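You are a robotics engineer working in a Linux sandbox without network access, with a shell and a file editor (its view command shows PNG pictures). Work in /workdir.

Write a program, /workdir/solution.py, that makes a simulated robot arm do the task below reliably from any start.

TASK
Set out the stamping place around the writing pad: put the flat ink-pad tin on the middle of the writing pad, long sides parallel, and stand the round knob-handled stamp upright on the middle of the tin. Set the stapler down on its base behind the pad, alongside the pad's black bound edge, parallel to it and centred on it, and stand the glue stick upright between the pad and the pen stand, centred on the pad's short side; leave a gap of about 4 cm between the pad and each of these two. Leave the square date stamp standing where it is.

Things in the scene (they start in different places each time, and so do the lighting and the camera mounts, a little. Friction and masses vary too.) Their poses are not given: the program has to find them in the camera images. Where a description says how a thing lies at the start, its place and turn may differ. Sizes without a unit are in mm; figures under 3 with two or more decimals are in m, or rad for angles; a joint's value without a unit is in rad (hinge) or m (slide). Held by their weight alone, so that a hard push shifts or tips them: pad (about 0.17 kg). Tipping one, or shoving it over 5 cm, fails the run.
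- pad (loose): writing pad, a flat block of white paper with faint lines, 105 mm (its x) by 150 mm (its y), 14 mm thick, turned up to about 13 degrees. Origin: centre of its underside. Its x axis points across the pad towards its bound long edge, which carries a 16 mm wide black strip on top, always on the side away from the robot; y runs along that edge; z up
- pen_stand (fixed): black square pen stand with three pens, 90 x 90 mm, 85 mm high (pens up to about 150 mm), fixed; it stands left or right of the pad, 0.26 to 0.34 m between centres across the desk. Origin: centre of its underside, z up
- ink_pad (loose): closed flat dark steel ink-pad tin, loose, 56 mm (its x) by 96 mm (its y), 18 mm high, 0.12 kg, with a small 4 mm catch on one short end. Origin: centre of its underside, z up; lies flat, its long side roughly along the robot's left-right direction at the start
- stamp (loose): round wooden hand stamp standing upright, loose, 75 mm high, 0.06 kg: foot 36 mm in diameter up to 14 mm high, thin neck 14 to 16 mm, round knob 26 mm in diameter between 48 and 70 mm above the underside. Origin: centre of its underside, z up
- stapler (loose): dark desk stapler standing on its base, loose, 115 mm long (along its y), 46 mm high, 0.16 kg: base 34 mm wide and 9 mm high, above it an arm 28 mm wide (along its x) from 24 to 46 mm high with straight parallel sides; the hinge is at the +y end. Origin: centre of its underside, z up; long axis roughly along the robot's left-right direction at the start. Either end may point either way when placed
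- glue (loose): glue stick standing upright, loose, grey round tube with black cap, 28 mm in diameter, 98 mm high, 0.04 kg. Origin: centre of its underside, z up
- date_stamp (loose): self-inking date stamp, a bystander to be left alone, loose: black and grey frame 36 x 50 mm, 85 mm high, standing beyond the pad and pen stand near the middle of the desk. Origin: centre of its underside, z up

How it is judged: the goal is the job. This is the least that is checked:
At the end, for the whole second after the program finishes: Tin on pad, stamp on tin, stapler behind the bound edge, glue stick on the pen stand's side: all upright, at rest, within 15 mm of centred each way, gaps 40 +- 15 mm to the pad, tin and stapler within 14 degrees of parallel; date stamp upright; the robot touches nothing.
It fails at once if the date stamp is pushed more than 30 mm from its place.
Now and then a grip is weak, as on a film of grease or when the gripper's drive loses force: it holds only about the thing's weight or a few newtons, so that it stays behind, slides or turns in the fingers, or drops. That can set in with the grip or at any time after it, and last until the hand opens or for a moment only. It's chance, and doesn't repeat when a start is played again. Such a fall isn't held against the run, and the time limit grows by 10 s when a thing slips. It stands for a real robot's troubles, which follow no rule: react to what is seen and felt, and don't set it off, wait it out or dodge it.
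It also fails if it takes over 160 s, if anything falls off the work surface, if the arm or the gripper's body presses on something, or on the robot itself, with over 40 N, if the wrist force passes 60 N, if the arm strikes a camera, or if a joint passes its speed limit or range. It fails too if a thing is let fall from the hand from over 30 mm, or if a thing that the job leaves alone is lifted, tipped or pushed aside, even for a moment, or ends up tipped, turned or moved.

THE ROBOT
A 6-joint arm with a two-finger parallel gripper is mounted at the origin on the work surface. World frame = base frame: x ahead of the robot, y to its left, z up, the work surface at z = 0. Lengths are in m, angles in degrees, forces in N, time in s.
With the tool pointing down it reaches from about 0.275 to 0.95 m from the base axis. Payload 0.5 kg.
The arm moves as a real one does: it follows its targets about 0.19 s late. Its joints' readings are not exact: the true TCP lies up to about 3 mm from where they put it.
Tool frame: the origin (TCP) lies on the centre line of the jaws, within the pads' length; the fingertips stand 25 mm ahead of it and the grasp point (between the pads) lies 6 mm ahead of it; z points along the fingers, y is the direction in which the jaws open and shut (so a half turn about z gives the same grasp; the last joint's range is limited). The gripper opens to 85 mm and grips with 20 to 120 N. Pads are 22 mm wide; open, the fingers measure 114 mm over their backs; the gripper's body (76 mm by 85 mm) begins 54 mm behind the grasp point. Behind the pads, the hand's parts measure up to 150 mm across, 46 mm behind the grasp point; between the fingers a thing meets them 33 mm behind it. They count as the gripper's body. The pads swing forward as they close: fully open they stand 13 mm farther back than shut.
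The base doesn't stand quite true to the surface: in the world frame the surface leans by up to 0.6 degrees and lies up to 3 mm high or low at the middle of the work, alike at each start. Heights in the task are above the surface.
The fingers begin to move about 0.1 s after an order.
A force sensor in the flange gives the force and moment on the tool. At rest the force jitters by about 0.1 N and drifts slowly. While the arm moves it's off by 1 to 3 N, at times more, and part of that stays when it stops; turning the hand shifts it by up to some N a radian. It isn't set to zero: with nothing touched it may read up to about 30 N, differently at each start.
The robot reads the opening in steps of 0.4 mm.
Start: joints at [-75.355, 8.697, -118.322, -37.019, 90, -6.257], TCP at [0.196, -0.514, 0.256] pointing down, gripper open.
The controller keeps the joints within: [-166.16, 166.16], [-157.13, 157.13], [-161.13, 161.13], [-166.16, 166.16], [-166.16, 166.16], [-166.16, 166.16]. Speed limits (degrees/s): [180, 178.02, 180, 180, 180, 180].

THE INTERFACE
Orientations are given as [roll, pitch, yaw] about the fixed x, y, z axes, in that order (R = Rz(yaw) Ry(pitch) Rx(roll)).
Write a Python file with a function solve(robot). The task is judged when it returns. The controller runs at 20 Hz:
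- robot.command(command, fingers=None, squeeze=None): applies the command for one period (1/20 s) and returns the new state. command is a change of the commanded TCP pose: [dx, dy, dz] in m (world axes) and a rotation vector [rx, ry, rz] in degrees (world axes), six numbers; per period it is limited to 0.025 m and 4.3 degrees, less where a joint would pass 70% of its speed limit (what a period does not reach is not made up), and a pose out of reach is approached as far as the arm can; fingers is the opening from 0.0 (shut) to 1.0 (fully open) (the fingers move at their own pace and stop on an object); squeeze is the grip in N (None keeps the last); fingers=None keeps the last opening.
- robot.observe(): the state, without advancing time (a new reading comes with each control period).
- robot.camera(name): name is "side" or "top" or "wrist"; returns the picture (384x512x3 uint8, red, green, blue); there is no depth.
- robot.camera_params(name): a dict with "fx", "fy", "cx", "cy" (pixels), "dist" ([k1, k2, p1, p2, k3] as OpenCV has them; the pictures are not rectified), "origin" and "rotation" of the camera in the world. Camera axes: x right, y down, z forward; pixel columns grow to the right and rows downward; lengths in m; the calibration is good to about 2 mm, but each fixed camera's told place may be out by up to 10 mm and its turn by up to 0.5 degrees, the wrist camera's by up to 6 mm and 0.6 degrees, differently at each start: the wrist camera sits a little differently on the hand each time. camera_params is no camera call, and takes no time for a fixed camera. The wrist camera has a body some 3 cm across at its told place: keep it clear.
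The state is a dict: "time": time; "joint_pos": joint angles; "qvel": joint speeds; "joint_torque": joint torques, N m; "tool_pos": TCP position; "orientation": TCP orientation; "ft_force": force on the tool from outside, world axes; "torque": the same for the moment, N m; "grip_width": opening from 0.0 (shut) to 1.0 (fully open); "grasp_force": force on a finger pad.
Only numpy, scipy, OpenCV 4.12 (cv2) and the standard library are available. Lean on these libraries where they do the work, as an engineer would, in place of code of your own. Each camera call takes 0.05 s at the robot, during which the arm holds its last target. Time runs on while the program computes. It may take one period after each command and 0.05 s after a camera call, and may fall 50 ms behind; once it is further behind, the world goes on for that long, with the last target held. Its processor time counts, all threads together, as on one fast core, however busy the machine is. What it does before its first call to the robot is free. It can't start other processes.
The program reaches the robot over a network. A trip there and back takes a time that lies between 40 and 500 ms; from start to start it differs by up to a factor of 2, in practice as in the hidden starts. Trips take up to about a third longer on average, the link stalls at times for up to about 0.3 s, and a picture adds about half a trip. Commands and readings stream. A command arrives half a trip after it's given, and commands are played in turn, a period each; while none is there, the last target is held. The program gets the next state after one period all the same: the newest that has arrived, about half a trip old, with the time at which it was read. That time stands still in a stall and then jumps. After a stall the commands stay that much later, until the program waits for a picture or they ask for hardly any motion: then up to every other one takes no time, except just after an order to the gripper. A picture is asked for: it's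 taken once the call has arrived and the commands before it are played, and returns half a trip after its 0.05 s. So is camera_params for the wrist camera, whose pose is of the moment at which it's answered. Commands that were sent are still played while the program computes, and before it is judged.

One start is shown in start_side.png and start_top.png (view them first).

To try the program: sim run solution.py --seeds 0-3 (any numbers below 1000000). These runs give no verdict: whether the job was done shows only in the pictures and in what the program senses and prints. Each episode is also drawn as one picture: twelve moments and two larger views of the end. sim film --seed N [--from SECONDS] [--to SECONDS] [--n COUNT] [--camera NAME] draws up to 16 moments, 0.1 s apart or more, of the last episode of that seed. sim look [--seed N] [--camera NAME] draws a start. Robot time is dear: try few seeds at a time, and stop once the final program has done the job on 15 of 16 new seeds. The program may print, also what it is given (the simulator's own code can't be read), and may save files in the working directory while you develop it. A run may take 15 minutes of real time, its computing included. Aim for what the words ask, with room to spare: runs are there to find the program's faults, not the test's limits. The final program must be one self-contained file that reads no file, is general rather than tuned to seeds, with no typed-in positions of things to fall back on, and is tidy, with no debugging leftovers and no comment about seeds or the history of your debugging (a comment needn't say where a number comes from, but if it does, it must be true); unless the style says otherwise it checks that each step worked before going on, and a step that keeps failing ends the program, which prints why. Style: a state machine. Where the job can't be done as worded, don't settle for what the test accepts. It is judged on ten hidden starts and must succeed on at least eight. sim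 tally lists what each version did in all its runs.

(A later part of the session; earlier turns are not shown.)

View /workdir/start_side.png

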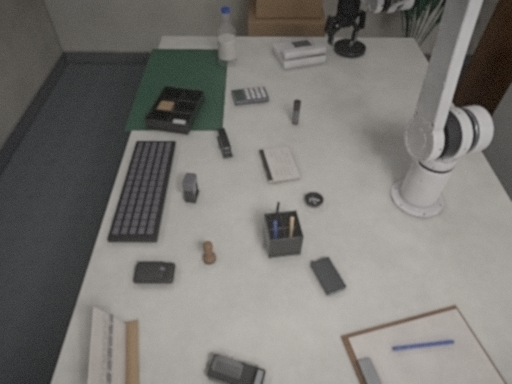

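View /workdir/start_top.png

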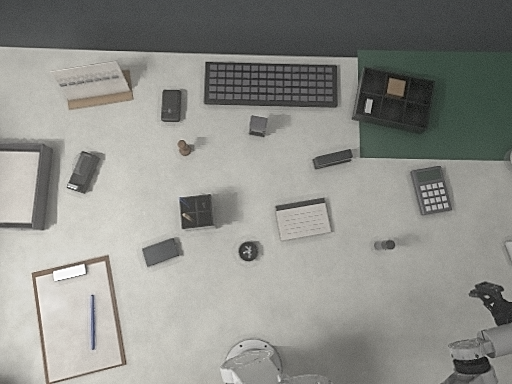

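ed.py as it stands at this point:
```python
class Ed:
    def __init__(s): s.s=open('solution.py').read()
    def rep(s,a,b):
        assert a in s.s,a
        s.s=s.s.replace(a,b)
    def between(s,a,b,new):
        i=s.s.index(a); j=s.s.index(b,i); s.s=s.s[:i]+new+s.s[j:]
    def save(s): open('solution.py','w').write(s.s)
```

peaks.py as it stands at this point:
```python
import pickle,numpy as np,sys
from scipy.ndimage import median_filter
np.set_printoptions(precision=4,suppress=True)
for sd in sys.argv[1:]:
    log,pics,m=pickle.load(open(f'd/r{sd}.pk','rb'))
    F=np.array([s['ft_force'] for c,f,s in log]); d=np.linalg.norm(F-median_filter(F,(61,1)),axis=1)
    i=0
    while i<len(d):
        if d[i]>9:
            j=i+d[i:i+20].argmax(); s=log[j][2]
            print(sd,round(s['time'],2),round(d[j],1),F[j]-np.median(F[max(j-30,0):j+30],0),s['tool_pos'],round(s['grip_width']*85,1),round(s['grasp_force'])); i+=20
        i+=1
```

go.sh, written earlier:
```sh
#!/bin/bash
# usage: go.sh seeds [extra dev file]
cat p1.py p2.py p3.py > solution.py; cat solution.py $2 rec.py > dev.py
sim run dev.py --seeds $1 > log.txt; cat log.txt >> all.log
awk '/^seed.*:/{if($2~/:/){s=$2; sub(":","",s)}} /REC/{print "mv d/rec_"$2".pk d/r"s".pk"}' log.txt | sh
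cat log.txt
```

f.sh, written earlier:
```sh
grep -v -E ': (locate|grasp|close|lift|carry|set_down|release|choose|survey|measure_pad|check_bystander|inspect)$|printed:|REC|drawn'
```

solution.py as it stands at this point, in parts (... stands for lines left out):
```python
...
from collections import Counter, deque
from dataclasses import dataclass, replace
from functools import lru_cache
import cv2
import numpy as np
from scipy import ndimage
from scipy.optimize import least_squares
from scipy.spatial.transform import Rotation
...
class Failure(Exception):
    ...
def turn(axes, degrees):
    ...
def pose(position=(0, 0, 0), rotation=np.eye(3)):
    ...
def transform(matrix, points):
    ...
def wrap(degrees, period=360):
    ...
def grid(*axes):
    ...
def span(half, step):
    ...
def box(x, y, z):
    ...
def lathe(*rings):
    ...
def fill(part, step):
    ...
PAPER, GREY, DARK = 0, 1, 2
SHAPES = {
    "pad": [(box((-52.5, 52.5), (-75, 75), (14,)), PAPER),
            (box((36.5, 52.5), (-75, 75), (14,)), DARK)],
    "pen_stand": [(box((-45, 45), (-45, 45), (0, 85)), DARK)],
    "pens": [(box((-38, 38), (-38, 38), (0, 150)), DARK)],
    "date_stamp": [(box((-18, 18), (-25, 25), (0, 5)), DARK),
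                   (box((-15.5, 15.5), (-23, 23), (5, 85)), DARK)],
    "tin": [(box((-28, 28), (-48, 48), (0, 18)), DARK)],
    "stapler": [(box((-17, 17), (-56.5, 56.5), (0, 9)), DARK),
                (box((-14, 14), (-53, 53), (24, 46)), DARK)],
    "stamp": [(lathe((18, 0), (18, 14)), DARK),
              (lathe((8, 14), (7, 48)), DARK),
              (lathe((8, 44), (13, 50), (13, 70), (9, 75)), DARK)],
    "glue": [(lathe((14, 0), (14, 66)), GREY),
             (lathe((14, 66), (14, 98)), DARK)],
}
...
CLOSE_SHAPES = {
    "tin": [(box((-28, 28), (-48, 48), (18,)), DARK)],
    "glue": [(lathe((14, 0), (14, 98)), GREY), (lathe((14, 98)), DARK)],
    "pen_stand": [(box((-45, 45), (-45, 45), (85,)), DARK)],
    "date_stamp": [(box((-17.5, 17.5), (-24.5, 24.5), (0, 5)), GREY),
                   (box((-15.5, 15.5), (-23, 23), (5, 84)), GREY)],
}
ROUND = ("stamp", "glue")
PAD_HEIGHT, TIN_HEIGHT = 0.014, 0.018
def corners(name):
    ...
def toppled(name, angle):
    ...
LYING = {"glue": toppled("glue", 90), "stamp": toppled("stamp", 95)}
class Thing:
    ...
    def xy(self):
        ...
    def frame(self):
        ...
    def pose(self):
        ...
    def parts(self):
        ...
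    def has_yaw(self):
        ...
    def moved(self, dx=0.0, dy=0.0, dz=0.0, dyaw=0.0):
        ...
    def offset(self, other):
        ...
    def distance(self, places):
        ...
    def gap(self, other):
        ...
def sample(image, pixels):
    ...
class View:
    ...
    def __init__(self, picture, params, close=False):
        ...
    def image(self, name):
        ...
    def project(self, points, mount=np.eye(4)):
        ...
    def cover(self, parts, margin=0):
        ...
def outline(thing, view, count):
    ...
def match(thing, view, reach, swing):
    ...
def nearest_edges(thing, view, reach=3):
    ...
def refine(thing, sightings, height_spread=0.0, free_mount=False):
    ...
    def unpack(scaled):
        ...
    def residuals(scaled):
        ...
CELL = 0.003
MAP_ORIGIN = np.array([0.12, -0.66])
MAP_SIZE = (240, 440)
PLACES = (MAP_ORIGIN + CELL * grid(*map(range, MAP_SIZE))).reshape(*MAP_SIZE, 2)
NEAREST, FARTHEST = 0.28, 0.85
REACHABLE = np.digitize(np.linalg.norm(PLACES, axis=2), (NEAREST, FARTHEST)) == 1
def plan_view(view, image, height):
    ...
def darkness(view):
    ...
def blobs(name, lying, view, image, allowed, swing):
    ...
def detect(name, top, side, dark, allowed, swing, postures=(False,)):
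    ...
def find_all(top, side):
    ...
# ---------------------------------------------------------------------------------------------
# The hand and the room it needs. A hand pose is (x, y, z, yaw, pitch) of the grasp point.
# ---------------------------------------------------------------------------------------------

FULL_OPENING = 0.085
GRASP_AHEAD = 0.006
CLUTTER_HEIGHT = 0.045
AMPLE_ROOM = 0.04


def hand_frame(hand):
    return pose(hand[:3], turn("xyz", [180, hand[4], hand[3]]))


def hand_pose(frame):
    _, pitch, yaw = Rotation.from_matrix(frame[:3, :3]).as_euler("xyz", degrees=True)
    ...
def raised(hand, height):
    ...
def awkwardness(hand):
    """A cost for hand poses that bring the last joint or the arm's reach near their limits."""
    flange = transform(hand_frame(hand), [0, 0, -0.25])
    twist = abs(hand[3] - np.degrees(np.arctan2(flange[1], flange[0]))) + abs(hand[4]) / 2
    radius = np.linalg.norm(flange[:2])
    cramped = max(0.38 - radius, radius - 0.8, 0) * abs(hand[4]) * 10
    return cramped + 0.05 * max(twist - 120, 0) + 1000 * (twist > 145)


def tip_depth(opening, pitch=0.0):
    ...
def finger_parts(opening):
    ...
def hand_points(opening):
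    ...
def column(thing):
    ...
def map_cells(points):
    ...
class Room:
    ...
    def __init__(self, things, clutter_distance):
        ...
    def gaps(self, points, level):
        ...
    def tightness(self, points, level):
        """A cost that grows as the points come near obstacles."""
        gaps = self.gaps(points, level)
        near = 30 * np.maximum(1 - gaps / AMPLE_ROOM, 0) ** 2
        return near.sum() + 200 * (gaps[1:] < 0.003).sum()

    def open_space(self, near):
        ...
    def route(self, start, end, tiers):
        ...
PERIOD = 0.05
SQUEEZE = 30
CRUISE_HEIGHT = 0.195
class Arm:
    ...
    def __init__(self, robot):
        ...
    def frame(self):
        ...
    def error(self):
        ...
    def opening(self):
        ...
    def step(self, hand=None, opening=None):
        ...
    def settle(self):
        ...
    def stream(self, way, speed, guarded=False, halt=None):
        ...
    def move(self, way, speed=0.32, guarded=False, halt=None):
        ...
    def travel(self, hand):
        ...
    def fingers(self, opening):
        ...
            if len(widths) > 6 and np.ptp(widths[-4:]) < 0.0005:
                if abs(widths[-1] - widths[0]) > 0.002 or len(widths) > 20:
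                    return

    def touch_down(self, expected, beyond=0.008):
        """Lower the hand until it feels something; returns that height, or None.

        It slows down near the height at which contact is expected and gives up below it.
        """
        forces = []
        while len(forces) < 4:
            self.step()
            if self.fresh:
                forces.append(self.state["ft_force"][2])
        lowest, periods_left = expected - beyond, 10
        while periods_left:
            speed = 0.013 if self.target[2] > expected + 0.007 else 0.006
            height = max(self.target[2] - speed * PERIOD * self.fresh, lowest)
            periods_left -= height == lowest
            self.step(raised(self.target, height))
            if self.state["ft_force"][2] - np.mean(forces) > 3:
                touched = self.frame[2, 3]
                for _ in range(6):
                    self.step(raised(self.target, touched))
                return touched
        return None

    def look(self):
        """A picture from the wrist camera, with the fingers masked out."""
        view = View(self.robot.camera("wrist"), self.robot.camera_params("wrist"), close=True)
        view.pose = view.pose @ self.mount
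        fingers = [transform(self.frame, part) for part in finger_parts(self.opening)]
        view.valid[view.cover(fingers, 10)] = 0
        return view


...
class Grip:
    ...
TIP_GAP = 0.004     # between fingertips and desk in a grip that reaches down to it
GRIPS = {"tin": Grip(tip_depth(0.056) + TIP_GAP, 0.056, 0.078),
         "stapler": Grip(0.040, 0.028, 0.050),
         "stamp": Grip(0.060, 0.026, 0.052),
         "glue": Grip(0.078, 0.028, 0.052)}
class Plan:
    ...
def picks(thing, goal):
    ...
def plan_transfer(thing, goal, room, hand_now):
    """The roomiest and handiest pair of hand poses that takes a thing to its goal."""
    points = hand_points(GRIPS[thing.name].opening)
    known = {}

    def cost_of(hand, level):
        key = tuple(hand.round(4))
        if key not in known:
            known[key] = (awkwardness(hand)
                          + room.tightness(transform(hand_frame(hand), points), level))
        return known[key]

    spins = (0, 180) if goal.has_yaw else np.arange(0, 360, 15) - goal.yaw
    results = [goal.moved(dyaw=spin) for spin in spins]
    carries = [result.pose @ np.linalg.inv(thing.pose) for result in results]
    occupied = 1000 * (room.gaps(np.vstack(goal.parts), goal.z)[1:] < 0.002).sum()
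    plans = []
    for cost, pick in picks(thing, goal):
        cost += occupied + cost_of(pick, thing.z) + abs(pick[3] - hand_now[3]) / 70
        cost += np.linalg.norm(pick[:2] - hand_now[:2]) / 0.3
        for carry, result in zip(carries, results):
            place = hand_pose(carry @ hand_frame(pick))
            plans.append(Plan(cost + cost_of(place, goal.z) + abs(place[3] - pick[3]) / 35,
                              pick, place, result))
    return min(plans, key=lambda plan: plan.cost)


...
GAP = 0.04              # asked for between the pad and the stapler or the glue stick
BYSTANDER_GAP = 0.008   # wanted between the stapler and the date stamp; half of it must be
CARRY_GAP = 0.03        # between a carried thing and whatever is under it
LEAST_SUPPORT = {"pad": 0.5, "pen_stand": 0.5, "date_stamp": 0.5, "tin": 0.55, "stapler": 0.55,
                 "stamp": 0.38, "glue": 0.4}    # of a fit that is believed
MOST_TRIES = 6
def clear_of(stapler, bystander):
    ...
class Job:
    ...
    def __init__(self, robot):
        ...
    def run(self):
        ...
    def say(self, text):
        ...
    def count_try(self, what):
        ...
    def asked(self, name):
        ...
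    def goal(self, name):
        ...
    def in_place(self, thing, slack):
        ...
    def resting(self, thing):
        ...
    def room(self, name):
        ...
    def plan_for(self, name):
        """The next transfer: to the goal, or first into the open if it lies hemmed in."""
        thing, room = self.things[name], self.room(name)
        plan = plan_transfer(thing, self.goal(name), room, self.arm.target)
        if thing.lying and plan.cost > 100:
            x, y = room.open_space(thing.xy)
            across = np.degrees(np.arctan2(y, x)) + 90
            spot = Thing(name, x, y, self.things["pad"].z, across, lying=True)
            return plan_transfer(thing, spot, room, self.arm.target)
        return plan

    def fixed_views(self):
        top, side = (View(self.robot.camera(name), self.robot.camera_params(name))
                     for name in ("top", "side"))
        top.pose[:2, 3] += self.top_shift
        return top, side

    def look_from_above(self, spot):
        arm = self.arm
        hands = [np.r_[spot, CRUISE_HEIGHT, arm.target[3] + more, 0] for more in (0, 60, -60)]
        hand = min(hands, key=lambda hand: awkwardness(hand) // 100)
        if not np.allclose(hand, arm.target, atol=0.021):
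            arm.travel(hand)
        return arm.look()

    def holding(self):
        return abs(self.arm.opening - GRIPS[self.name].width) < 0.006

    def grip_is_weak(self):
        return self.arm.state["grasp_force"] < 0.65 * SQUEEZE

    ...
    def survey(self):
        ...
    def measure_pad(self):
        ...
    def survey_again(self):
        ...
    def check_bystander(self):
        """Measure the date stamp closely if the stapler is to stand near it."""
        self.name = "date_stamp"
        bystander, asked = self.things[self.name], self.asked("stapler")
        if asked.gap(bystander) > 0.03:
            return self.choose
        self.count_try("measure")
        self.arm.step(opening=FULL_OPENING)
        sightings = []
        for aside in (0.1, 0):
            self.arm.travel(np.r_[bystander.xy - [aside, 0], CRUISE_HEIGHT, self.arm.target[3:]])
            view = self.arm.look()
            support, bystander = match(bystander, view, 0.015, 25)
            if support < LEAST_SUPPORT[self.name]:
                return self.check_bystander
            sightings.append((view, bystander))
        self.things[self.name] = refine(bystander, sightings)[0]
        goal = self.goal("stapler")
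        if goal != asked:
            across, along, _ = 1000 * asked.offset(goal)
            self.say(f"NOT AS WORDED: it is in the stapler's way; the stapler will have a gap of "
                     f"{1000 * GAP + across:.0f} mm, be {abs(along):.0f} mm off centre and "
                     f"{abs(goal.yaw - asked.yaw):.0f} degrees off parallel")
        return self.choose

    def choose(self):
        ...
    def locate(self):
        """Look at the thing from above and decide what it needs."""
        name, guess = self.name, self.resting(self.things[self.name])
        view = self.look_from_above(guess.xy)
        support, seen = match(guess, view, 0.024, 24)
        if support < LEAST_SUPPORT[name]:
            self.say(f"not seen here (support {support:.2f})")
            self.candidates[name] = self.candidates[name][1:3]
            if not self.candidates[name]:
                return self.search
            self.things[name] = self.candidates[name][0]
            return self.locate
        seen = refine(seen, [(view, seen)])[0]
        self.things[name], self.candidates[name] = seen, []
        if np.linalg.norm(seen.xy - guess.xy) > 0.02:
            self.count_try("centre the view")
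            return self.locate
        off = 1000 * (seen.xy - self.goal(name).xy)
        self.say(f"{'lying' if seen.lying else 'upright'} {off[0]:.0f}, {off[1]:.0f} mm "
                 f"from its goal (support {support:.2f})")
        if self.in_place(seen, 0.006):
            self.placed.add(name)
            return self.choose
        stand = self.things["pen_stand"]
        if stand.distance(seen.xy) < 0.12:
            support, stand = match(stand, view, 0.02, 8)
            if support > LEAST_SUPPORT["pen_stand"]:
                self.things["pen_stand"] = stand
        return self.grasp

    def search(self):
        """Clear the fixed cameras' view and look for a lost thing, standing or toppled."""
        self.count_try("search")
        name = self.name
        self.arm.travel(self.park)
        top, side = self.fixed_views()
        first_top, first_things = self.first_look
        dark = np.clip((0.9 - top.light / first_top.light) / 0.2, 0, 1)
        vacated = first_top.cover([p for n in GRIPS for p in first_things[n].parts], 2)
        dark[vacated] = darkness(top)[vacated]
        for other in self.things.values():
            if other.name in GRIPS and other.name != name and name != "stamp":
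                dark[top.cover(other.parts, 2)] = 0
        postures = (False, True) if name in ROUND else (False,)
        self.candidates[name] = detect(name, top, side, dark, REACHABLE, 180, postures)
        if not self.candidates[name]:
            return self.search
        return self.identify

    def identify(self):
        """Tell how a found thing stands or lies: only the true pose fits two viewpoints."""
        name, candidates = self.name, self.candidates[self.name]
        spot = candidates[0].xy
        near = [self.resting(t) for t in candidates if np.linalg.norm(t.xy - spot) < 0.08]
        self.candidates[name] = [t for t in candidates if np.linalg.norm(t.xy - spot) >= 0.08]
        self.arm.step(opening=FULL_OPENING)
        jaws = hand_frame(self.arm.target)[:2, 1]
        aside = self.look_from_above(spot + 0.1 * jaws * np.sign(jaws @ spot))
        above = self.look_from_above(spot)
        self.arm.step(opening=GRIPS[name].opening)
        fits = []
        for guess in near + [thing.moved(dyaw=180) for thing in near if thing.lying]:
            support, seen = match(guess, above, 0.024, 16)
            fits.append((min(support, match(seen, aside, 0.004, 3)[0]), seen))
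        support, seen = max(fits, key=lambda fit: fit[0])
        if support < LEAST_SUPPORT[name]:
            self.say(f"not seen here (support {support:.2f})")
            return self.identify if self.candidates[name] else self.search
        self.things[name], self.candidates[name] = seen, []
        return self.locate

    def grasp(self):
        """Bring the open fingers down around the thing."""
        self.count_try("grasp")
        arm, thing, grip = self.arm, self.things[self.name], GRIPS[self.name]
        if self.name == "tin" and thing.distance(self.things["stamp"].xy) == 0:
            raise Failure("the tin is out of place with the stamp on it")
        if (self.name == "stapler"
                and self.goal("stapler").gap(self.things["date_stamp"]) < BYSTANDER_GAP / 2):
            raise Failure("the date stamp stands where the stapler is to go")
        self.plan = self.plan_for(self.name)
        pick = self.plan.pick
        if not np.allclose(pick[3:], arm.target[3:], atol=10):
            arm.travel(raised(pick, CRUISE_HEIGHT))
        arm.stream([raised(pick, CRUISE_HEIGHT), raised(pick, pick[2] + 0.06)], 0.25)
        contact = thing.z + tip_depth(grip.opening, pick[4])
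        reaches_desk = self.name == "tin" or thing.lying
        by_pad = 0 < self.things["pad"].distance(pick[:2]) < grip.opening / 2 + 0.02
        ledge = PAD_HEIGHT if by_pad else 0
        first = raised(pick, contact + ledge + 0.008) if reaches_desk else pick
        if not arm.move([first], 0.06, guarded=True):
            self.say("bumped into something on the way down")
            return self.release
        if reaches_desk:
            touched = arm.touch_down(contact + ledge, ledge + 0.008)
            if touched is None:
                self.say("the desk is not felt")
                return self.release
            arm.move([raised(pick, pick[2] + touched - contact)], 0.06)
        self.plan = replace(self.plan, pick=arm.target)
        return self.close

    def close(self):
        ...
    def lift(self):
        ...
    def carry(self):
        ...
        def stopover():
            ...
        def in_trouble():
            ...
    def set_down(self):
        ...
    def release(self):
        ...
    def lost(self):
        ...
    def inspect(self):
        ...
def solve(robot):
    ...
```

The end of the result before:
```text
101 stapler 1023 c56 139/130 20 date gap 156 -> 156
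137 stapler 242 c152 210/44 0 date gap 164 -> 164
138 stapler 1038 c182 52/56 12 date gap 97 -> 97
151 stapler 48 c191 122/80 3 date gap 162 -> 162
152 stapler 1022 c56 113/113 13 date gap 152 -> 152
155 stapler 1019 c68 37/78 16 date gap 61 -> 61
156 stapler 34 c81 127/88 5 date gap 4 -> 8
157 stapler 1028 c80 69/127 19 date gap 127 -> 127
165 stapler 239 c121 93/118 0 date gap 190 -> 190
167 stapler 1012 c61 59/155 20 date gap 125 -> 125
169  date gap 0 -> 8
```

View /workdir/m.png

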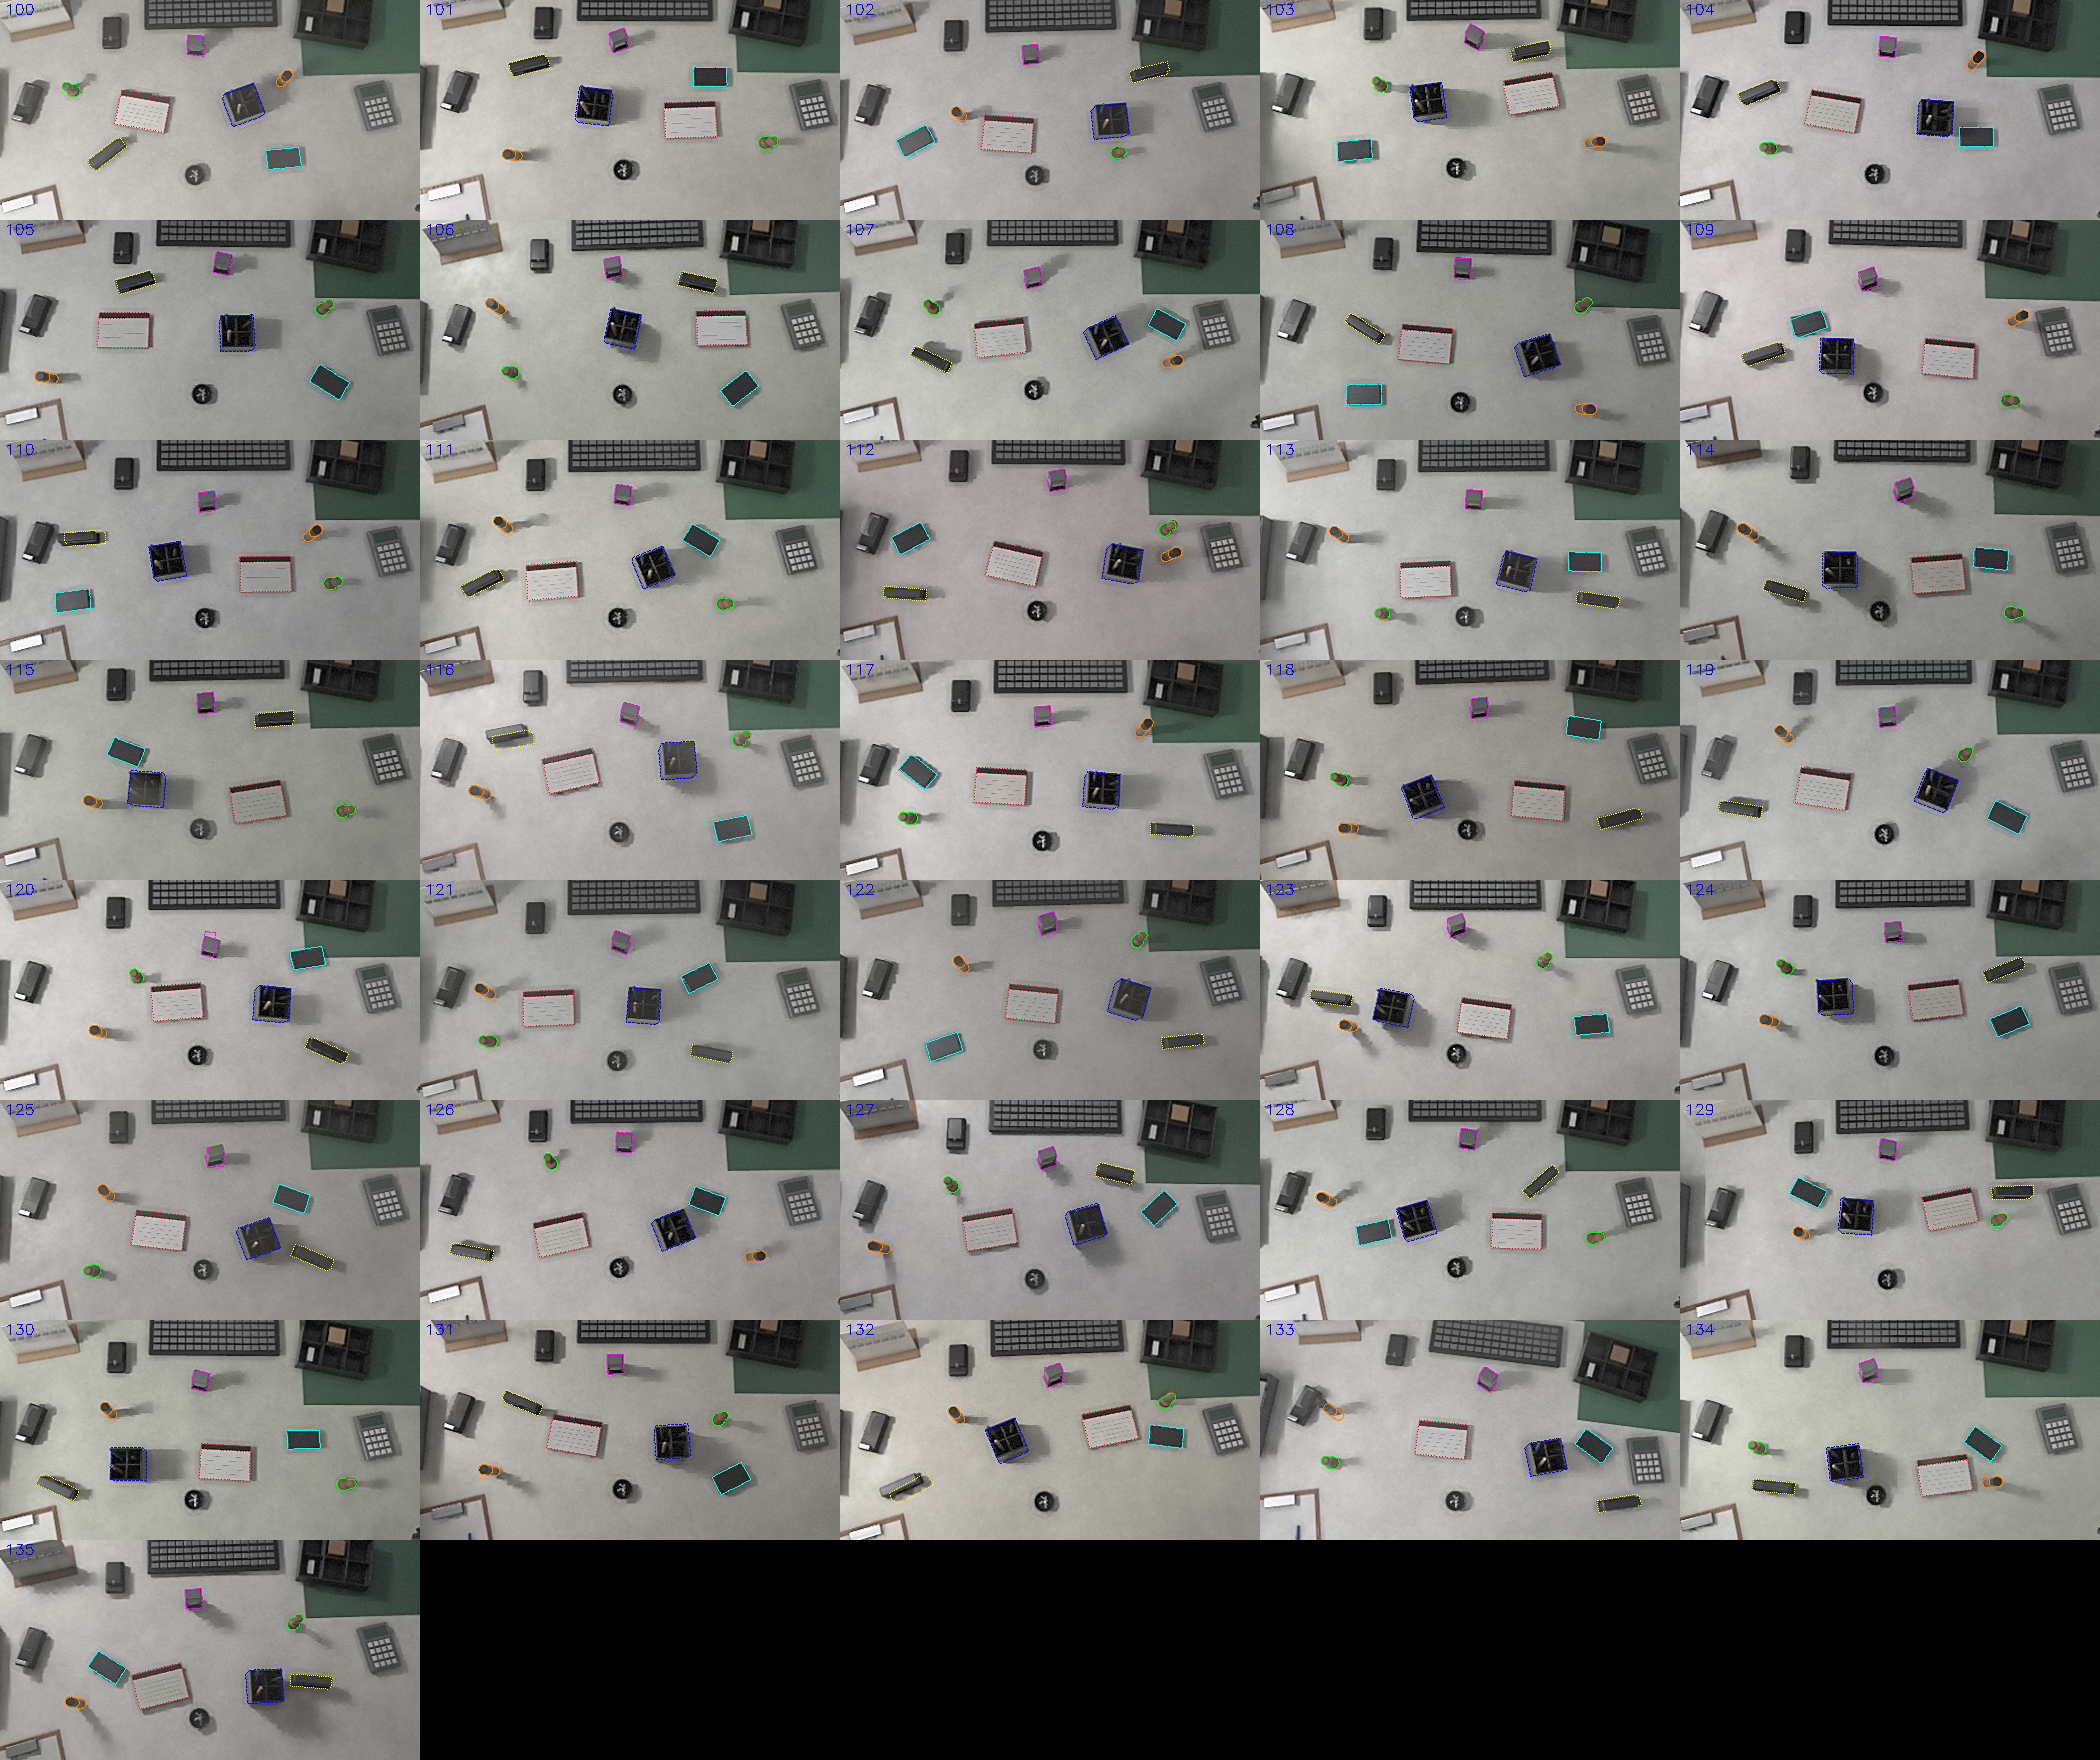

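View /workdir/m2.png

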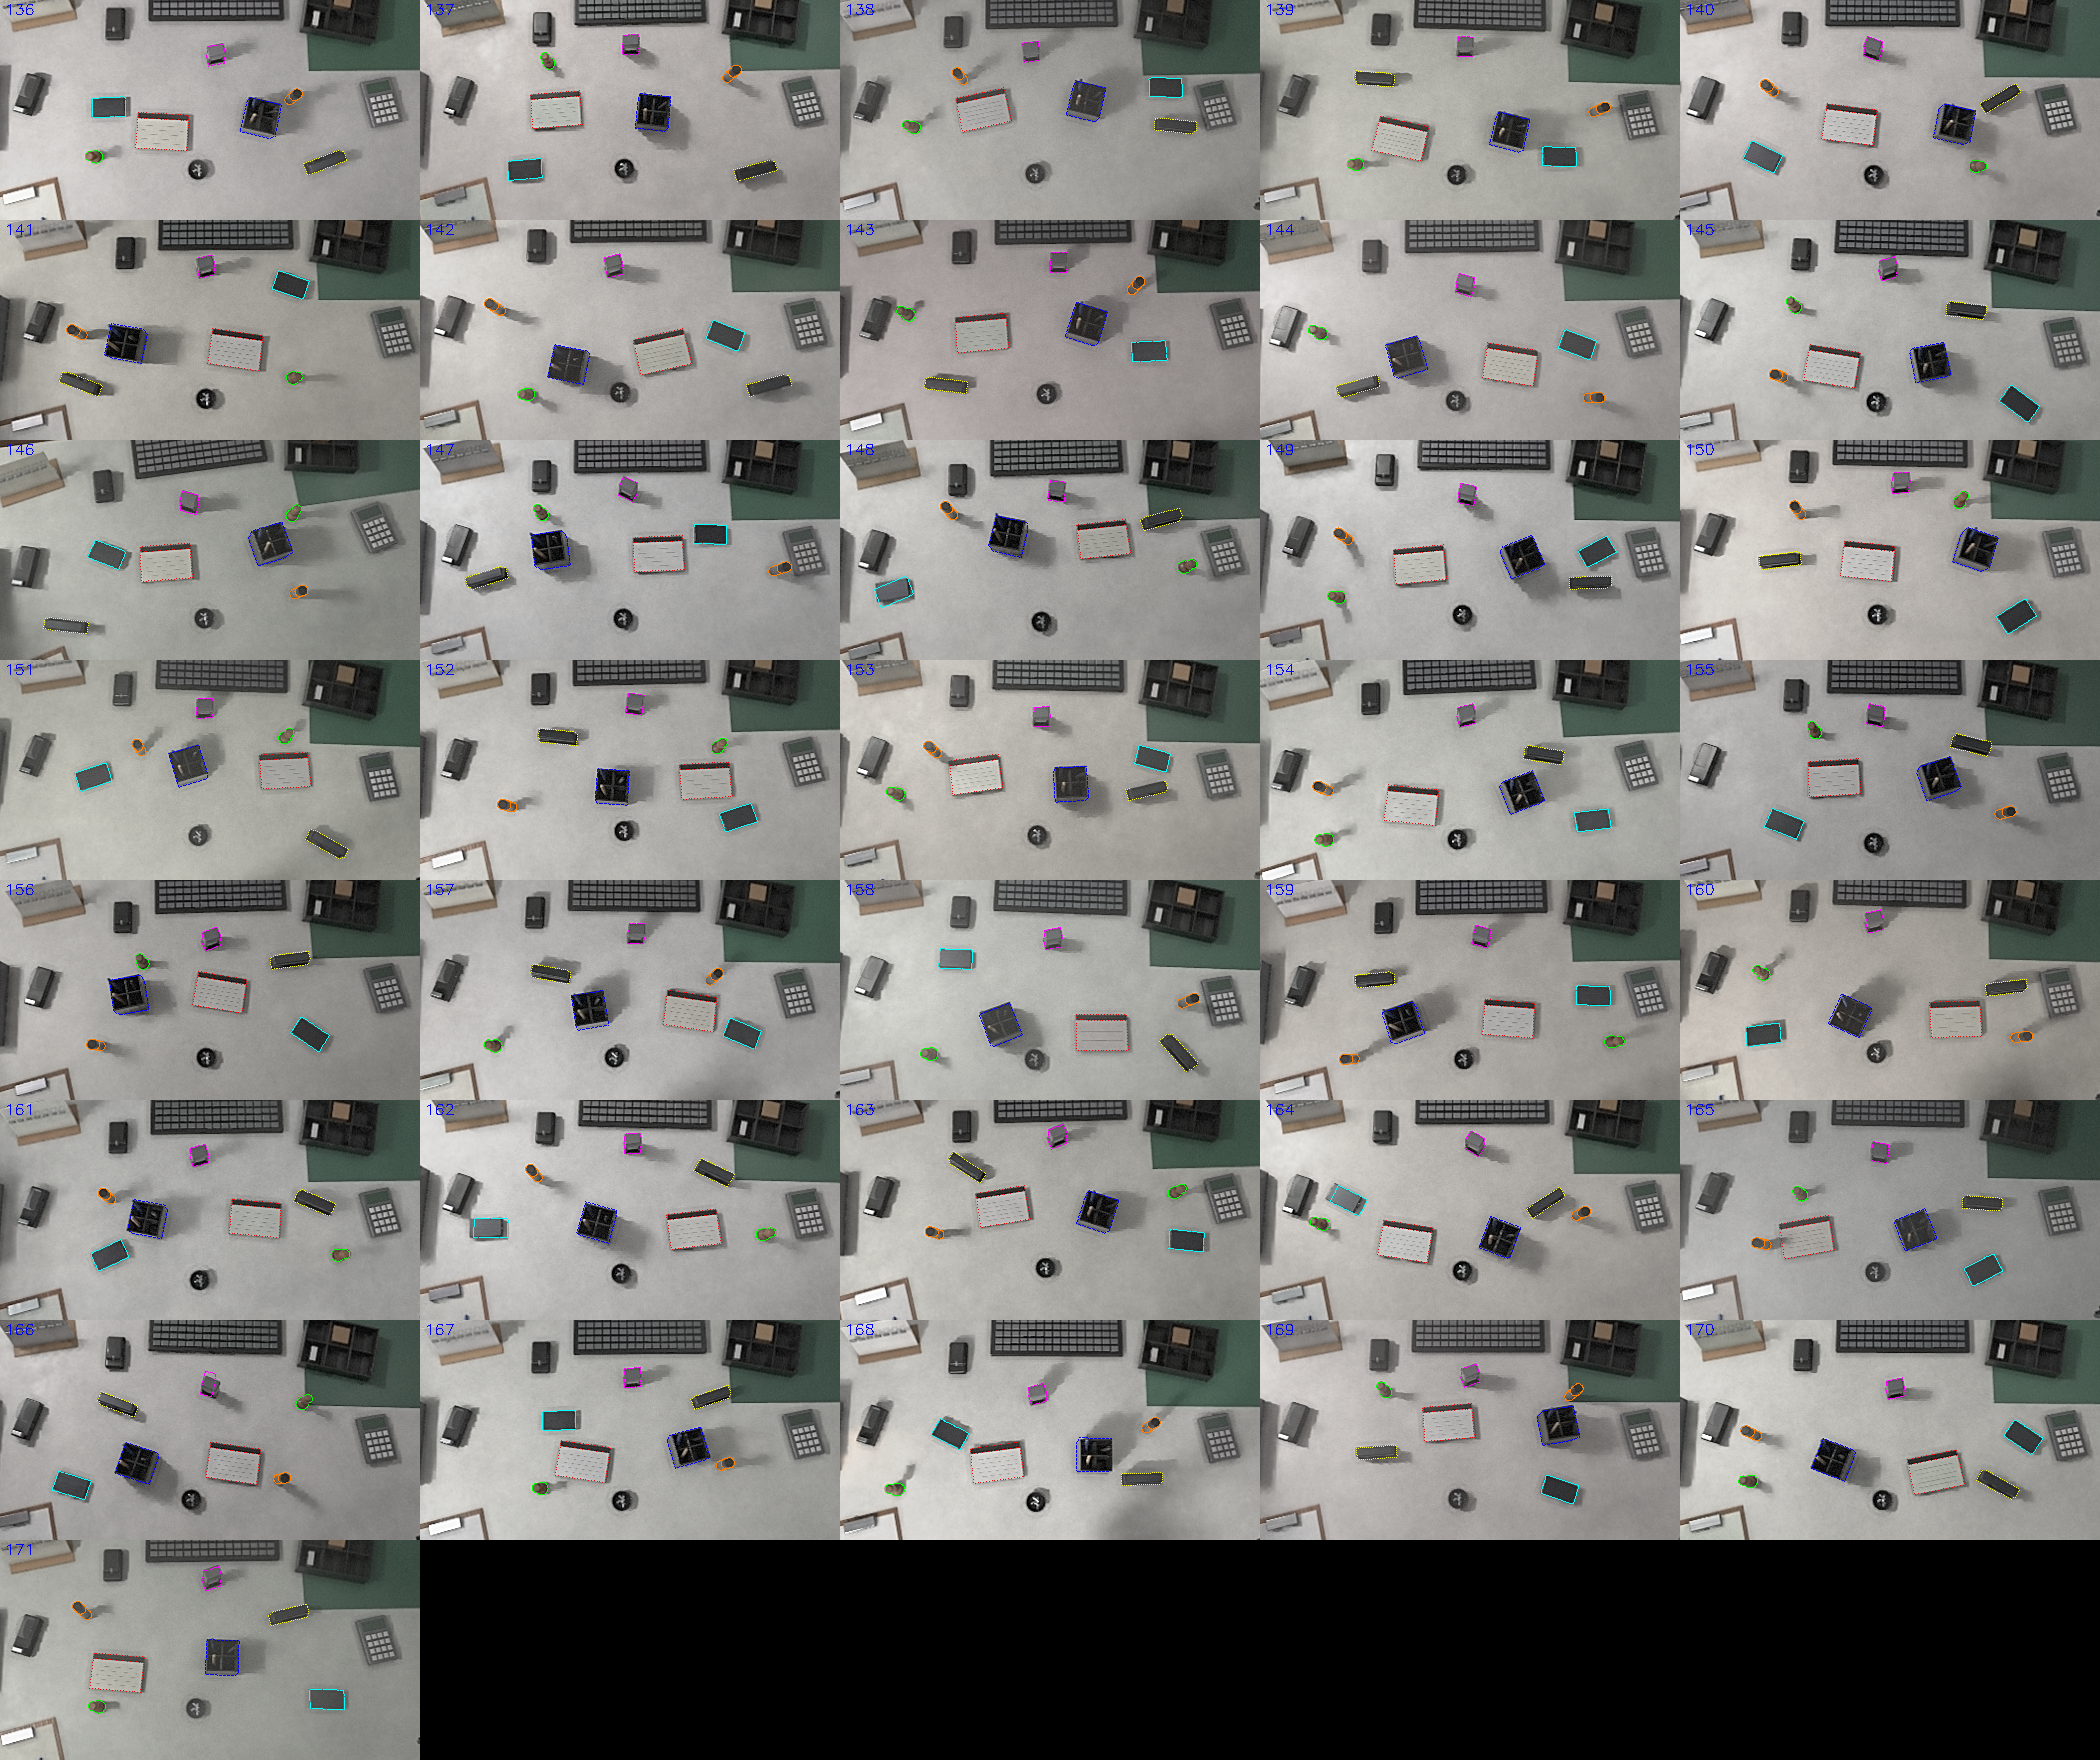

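```bash
cd /workdir; python3 - <<'E'
from ed import Ed
e=Ed()
e.between("    def look_from_above(","    def holding(",'''    def look_from_above(self, spot, aside=0.0):
        """A wrist picture of a spot, taken `aside` m to the far side or (negative) near side."""
        arm = self.arm
        jaws = hand_frame(arm.target)[:2, 1]
        spot = spot + np.copysign(1, jaws @ spot) * aside * jaws
        spot = spot * max((NEAREST + 0.01) / np.linalg.norm(spot), 1)
        hands = [np.r_[spot, CRUISE_HEIGHT, arm.target[3] + more, 0] for more in (0, 60, -60)]
        hand = min(hands, key=lambda hand: awkwardness(hand) >= RULED_OUT)
        if not np.allclose(hand, arm.target, atol=0.021):
            arm.travel(hand)
        return arm.look()

''')
e.between("        view = self.look_from_above(guess.xy)",'''            self.say(f"not seen''','''        for aside in (0, 0.1, -0.1):    # steel glares from some angles
            view = self.look_from_above(guess.xy, aside)
            support, seen = match(guess, view, 0.032 if aside else 0.024, 24)
            if support >= LEAST_SUPPORT[name]:
                break
        else:
''')
e.between("        jaws = hand_frame(self.arm.target)[:2, 1]\n        aside","        above = self.look","        aside = self.look_from_above(spot, 0.1)\n")
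e.rep("np.clip((0.9 - top.light / first_top.light) / 0.2, 0, 1)","np.clip((first_top.light - top.light - 0.08) / 0.15, 0, 1)")
e.rep('''            return self.search
        return self.identify
''','''            return self.search
        self.things[name] = self.candidates[name][0]
        return self.identify if name in ROUND else self.locate
''')
e.rep('"""Tell how a found thing stands or lies','"""Tell whether a round thing stands or lies')
e.rep("1000 * (twist > 145)","RULED_OUT * (twist > 145)")
e.rep("occupied = 1000 *","occupied = RULED_OUT *")
e.rep("near.sum() + 200 * (gaps","near.sum() + HEMMED_IN * (gaps")
e.rep("plan.cost > 100:","plan.cost > HEMMED_IN / 2:")
e.rep("AMPLE_ROOM = 0.04\n","AMPLE_ROOM = 0.04\nHEMMED_IN, RULED_OUT = 200, 1000    # costs of a hand pose\n")
e.rep('''        pick = self.plan.pick
        if not np''','''        if self.plan.cost >= RULED_OUT:
            raise Failure(f"{self.name}: its place is taken or cannot be reached")
        pick = self.plan.pick
        if not np''')
e.rep("asked.gap(bystander) > 0.03:","asked.gap(bystander) > AMPLE_ROOM:")
e.rep("match(bystander, view, 0.015, 25)","match(bystander, view, 0.025, 30)")
e.between("        It slows down near the height","    def look(self):",'''        It slows down near the height at which contact is expected and gives up below it. The
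        target never runs far ahead of the hand, which bounds the force however late news is.
        """
        forces = []
        while len(forces) < 4:
            self.step()
            if self.fresh:
                forces.append(self.state["ft_force"][2])
        lowest, sag, idle = expected - beyond, self.error[2], 0
        while idle < (10 if self.target[2] <= lowest else 40):
            speed = 0.013 if self.target[2] > expected + 0.007 else 0.006
            leash = self.frame[2, 3] - sag - 0.35 * speed
            height = min(max(self.target[2] - speed * PERIOD, leash, lowest), self.target[2])
            idle = idle + 1 if height == self.target[2] else 0
            self.step(raised(self.target, height))
            if self.state["ft_force"][2] - np.mean(forces) > 3:
                touched = self.frame[2, 3]
                for _ in range(6):
                    self.step(raised(self.target, touched))
                return touched
        if self.target[2] > lowest:
            raise Failure("the arm does not follow on the way down")
        return None

''')
e.save()
E
for s in 116 132 133 169; do ./go.sh $s | sh f.sh | grep -v '1 run'; python3 peaks.py $s | awk '$3>15'; done
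```

```text
seed 116: ran (93.0 s, 1.91 s of it while the program computed)
  peaks (forces smoothed over 0.04 s; joint_speed as a share of its limit): {'wrist_N': 23.6, 'joint_speed': 0.38}
      16.4 s  glue: upright -85, 377 mm from its goal (support 0.76)
      32.6 s  glue: upright 1, -0 mm from its goal (support 0.78)
      35.0 s  tin: upright -177, -465 mm from its goal (support 0.80)
      54.1 s  tin: upright 0, 1 mm from its goal (support 0.75)
      56.9 s  stamp: upright 84, -507 mm from its goal (support 0.87)
      72.6 s  stamp: upright -0, -1 mm from its goal (support 0.90)
      74.5 s  stapler: upright 9, 164 mm from its goal (support 0.90)
      88.9 s  stapler: upright 1, 1 mm from its goal (support 0.86)
      91.4 s  pad: everything is in place
116 39.94 23.4 [-5.6084 10.0598 20.3881] [ 0.3276 -0.3053  0.0135] 78.0 10
seed 132: ran (91.1 s, 1.31 s of it while the program computed)
  peaks (forces smoothed over 0.04 s; joint_speed as a share of its limit): {'wrist_N': 14.83, 'joint_speed': 0.38}
      16.0 s  glue: upright 67, 326 mm from its goal (support 0.80)
      31.0 s  glue: upright 2, -1 mm from its goal (support 0.76)
      34.7 s  stapler: upright -262, 597 mm from its goal (support 0.87)
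      53.6 s  stapler: upright 1, -0 mm from its goal (support 0.89)
      55.4 s  tin: upright -36, -164 mm from its goal (support 0.83)
      72.2 s  tin: upright 1, -1 mm from its goal (support 0.82)
      74.0 s  stamp: upright 72, -175 mm from its goal (support 0.82)
      87.3 s  stamp: upright 1, -1 mm from its goal (support 0.90)
      89.5 s  pad: everything is in place
seed 133: ran (110.46 s, 1.93 s of it while the program computed)
  peaks (forces smoothed over 0.04 s; joint_speed as a share of its limit): {'wrist_N': 19.06, 'joint_speed': 0.37}
      17.0 s  glue: upright 40, 478 mm from its goal (support 0.78)
      33.6 s  glue: upright 2, -0 mm from its goal (support 0.73)
      35.8 s  tin: upright 44, -459 mm from its goal (support 0.79)
      55.8 s  tin: upright 1, -1 mm from its goal (support 0.83)
      58.1 s  stamp: upright -116, 317 mm from its goal (support 0.91)
      73.2 s  stamp: upright -0, 1 mm from its goal (support 0.92)
      76.7 s  stapler: upright -226, -545 mm from its goal (support 0.92)
      81.3 s  stapler: the grip does not hold (0% of it has moved in the picture, 19 N)
      87.7 s  stapler: upright -225, -547 mm from its goal (support 0.91)
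     106.3 s  stapler: upright 2, 0 mm from its goal (support 0.90)
     108.8 s  pad: everything is in place
133 41.19 19.4 [-8.1229  6.6315 16.2708] [ 0.5426 -0.3711  0.011 ] 78.0 8
seed 169: ran (95.98 s, 1.6 s of it while the program computed)
  peaks (forces smoothed over 0.04 s; joint_speed as a share of its limit): {'wrist_N': 31.85, 'joint_speed': 0.52}
      16.9 s  date_stamp: NOT AS WORDED: it is in the stapler's way; the stapler will have a gap of 34 mm, be 8 mm off centre and 0 degrees off parallel
      19.8 s  tin: upright -198, -327 mm from its goal (support 0.83)
      38.1 s  tin: upright 1, 1 mm from its goal (support 0.81)
      40.5 s  stamp: upright 99, 197 mm from its goal (support 0.69)
      54.9 s  stamp: upright 1, 1 mm from its goal (support 0.76)
      57.2 s  glue: upright 77, -244 mm from its goal (support 0.71)
      72.0 s  glue: upright 0, 1 mm from its goal (support 0.71)
      74.4 s  stapler: upright -194, 196 mm from its goal (support 0.76)
      91.7 s  stapler: upright 2, 0 mm from its goal (support 0.86)
      94.3 s  pad: everything is in place
169 24.43 32.3 [-9.9319 10.8897 28.7975] [ 0.3527 -0.2752  0.0135] 78.0 14
```

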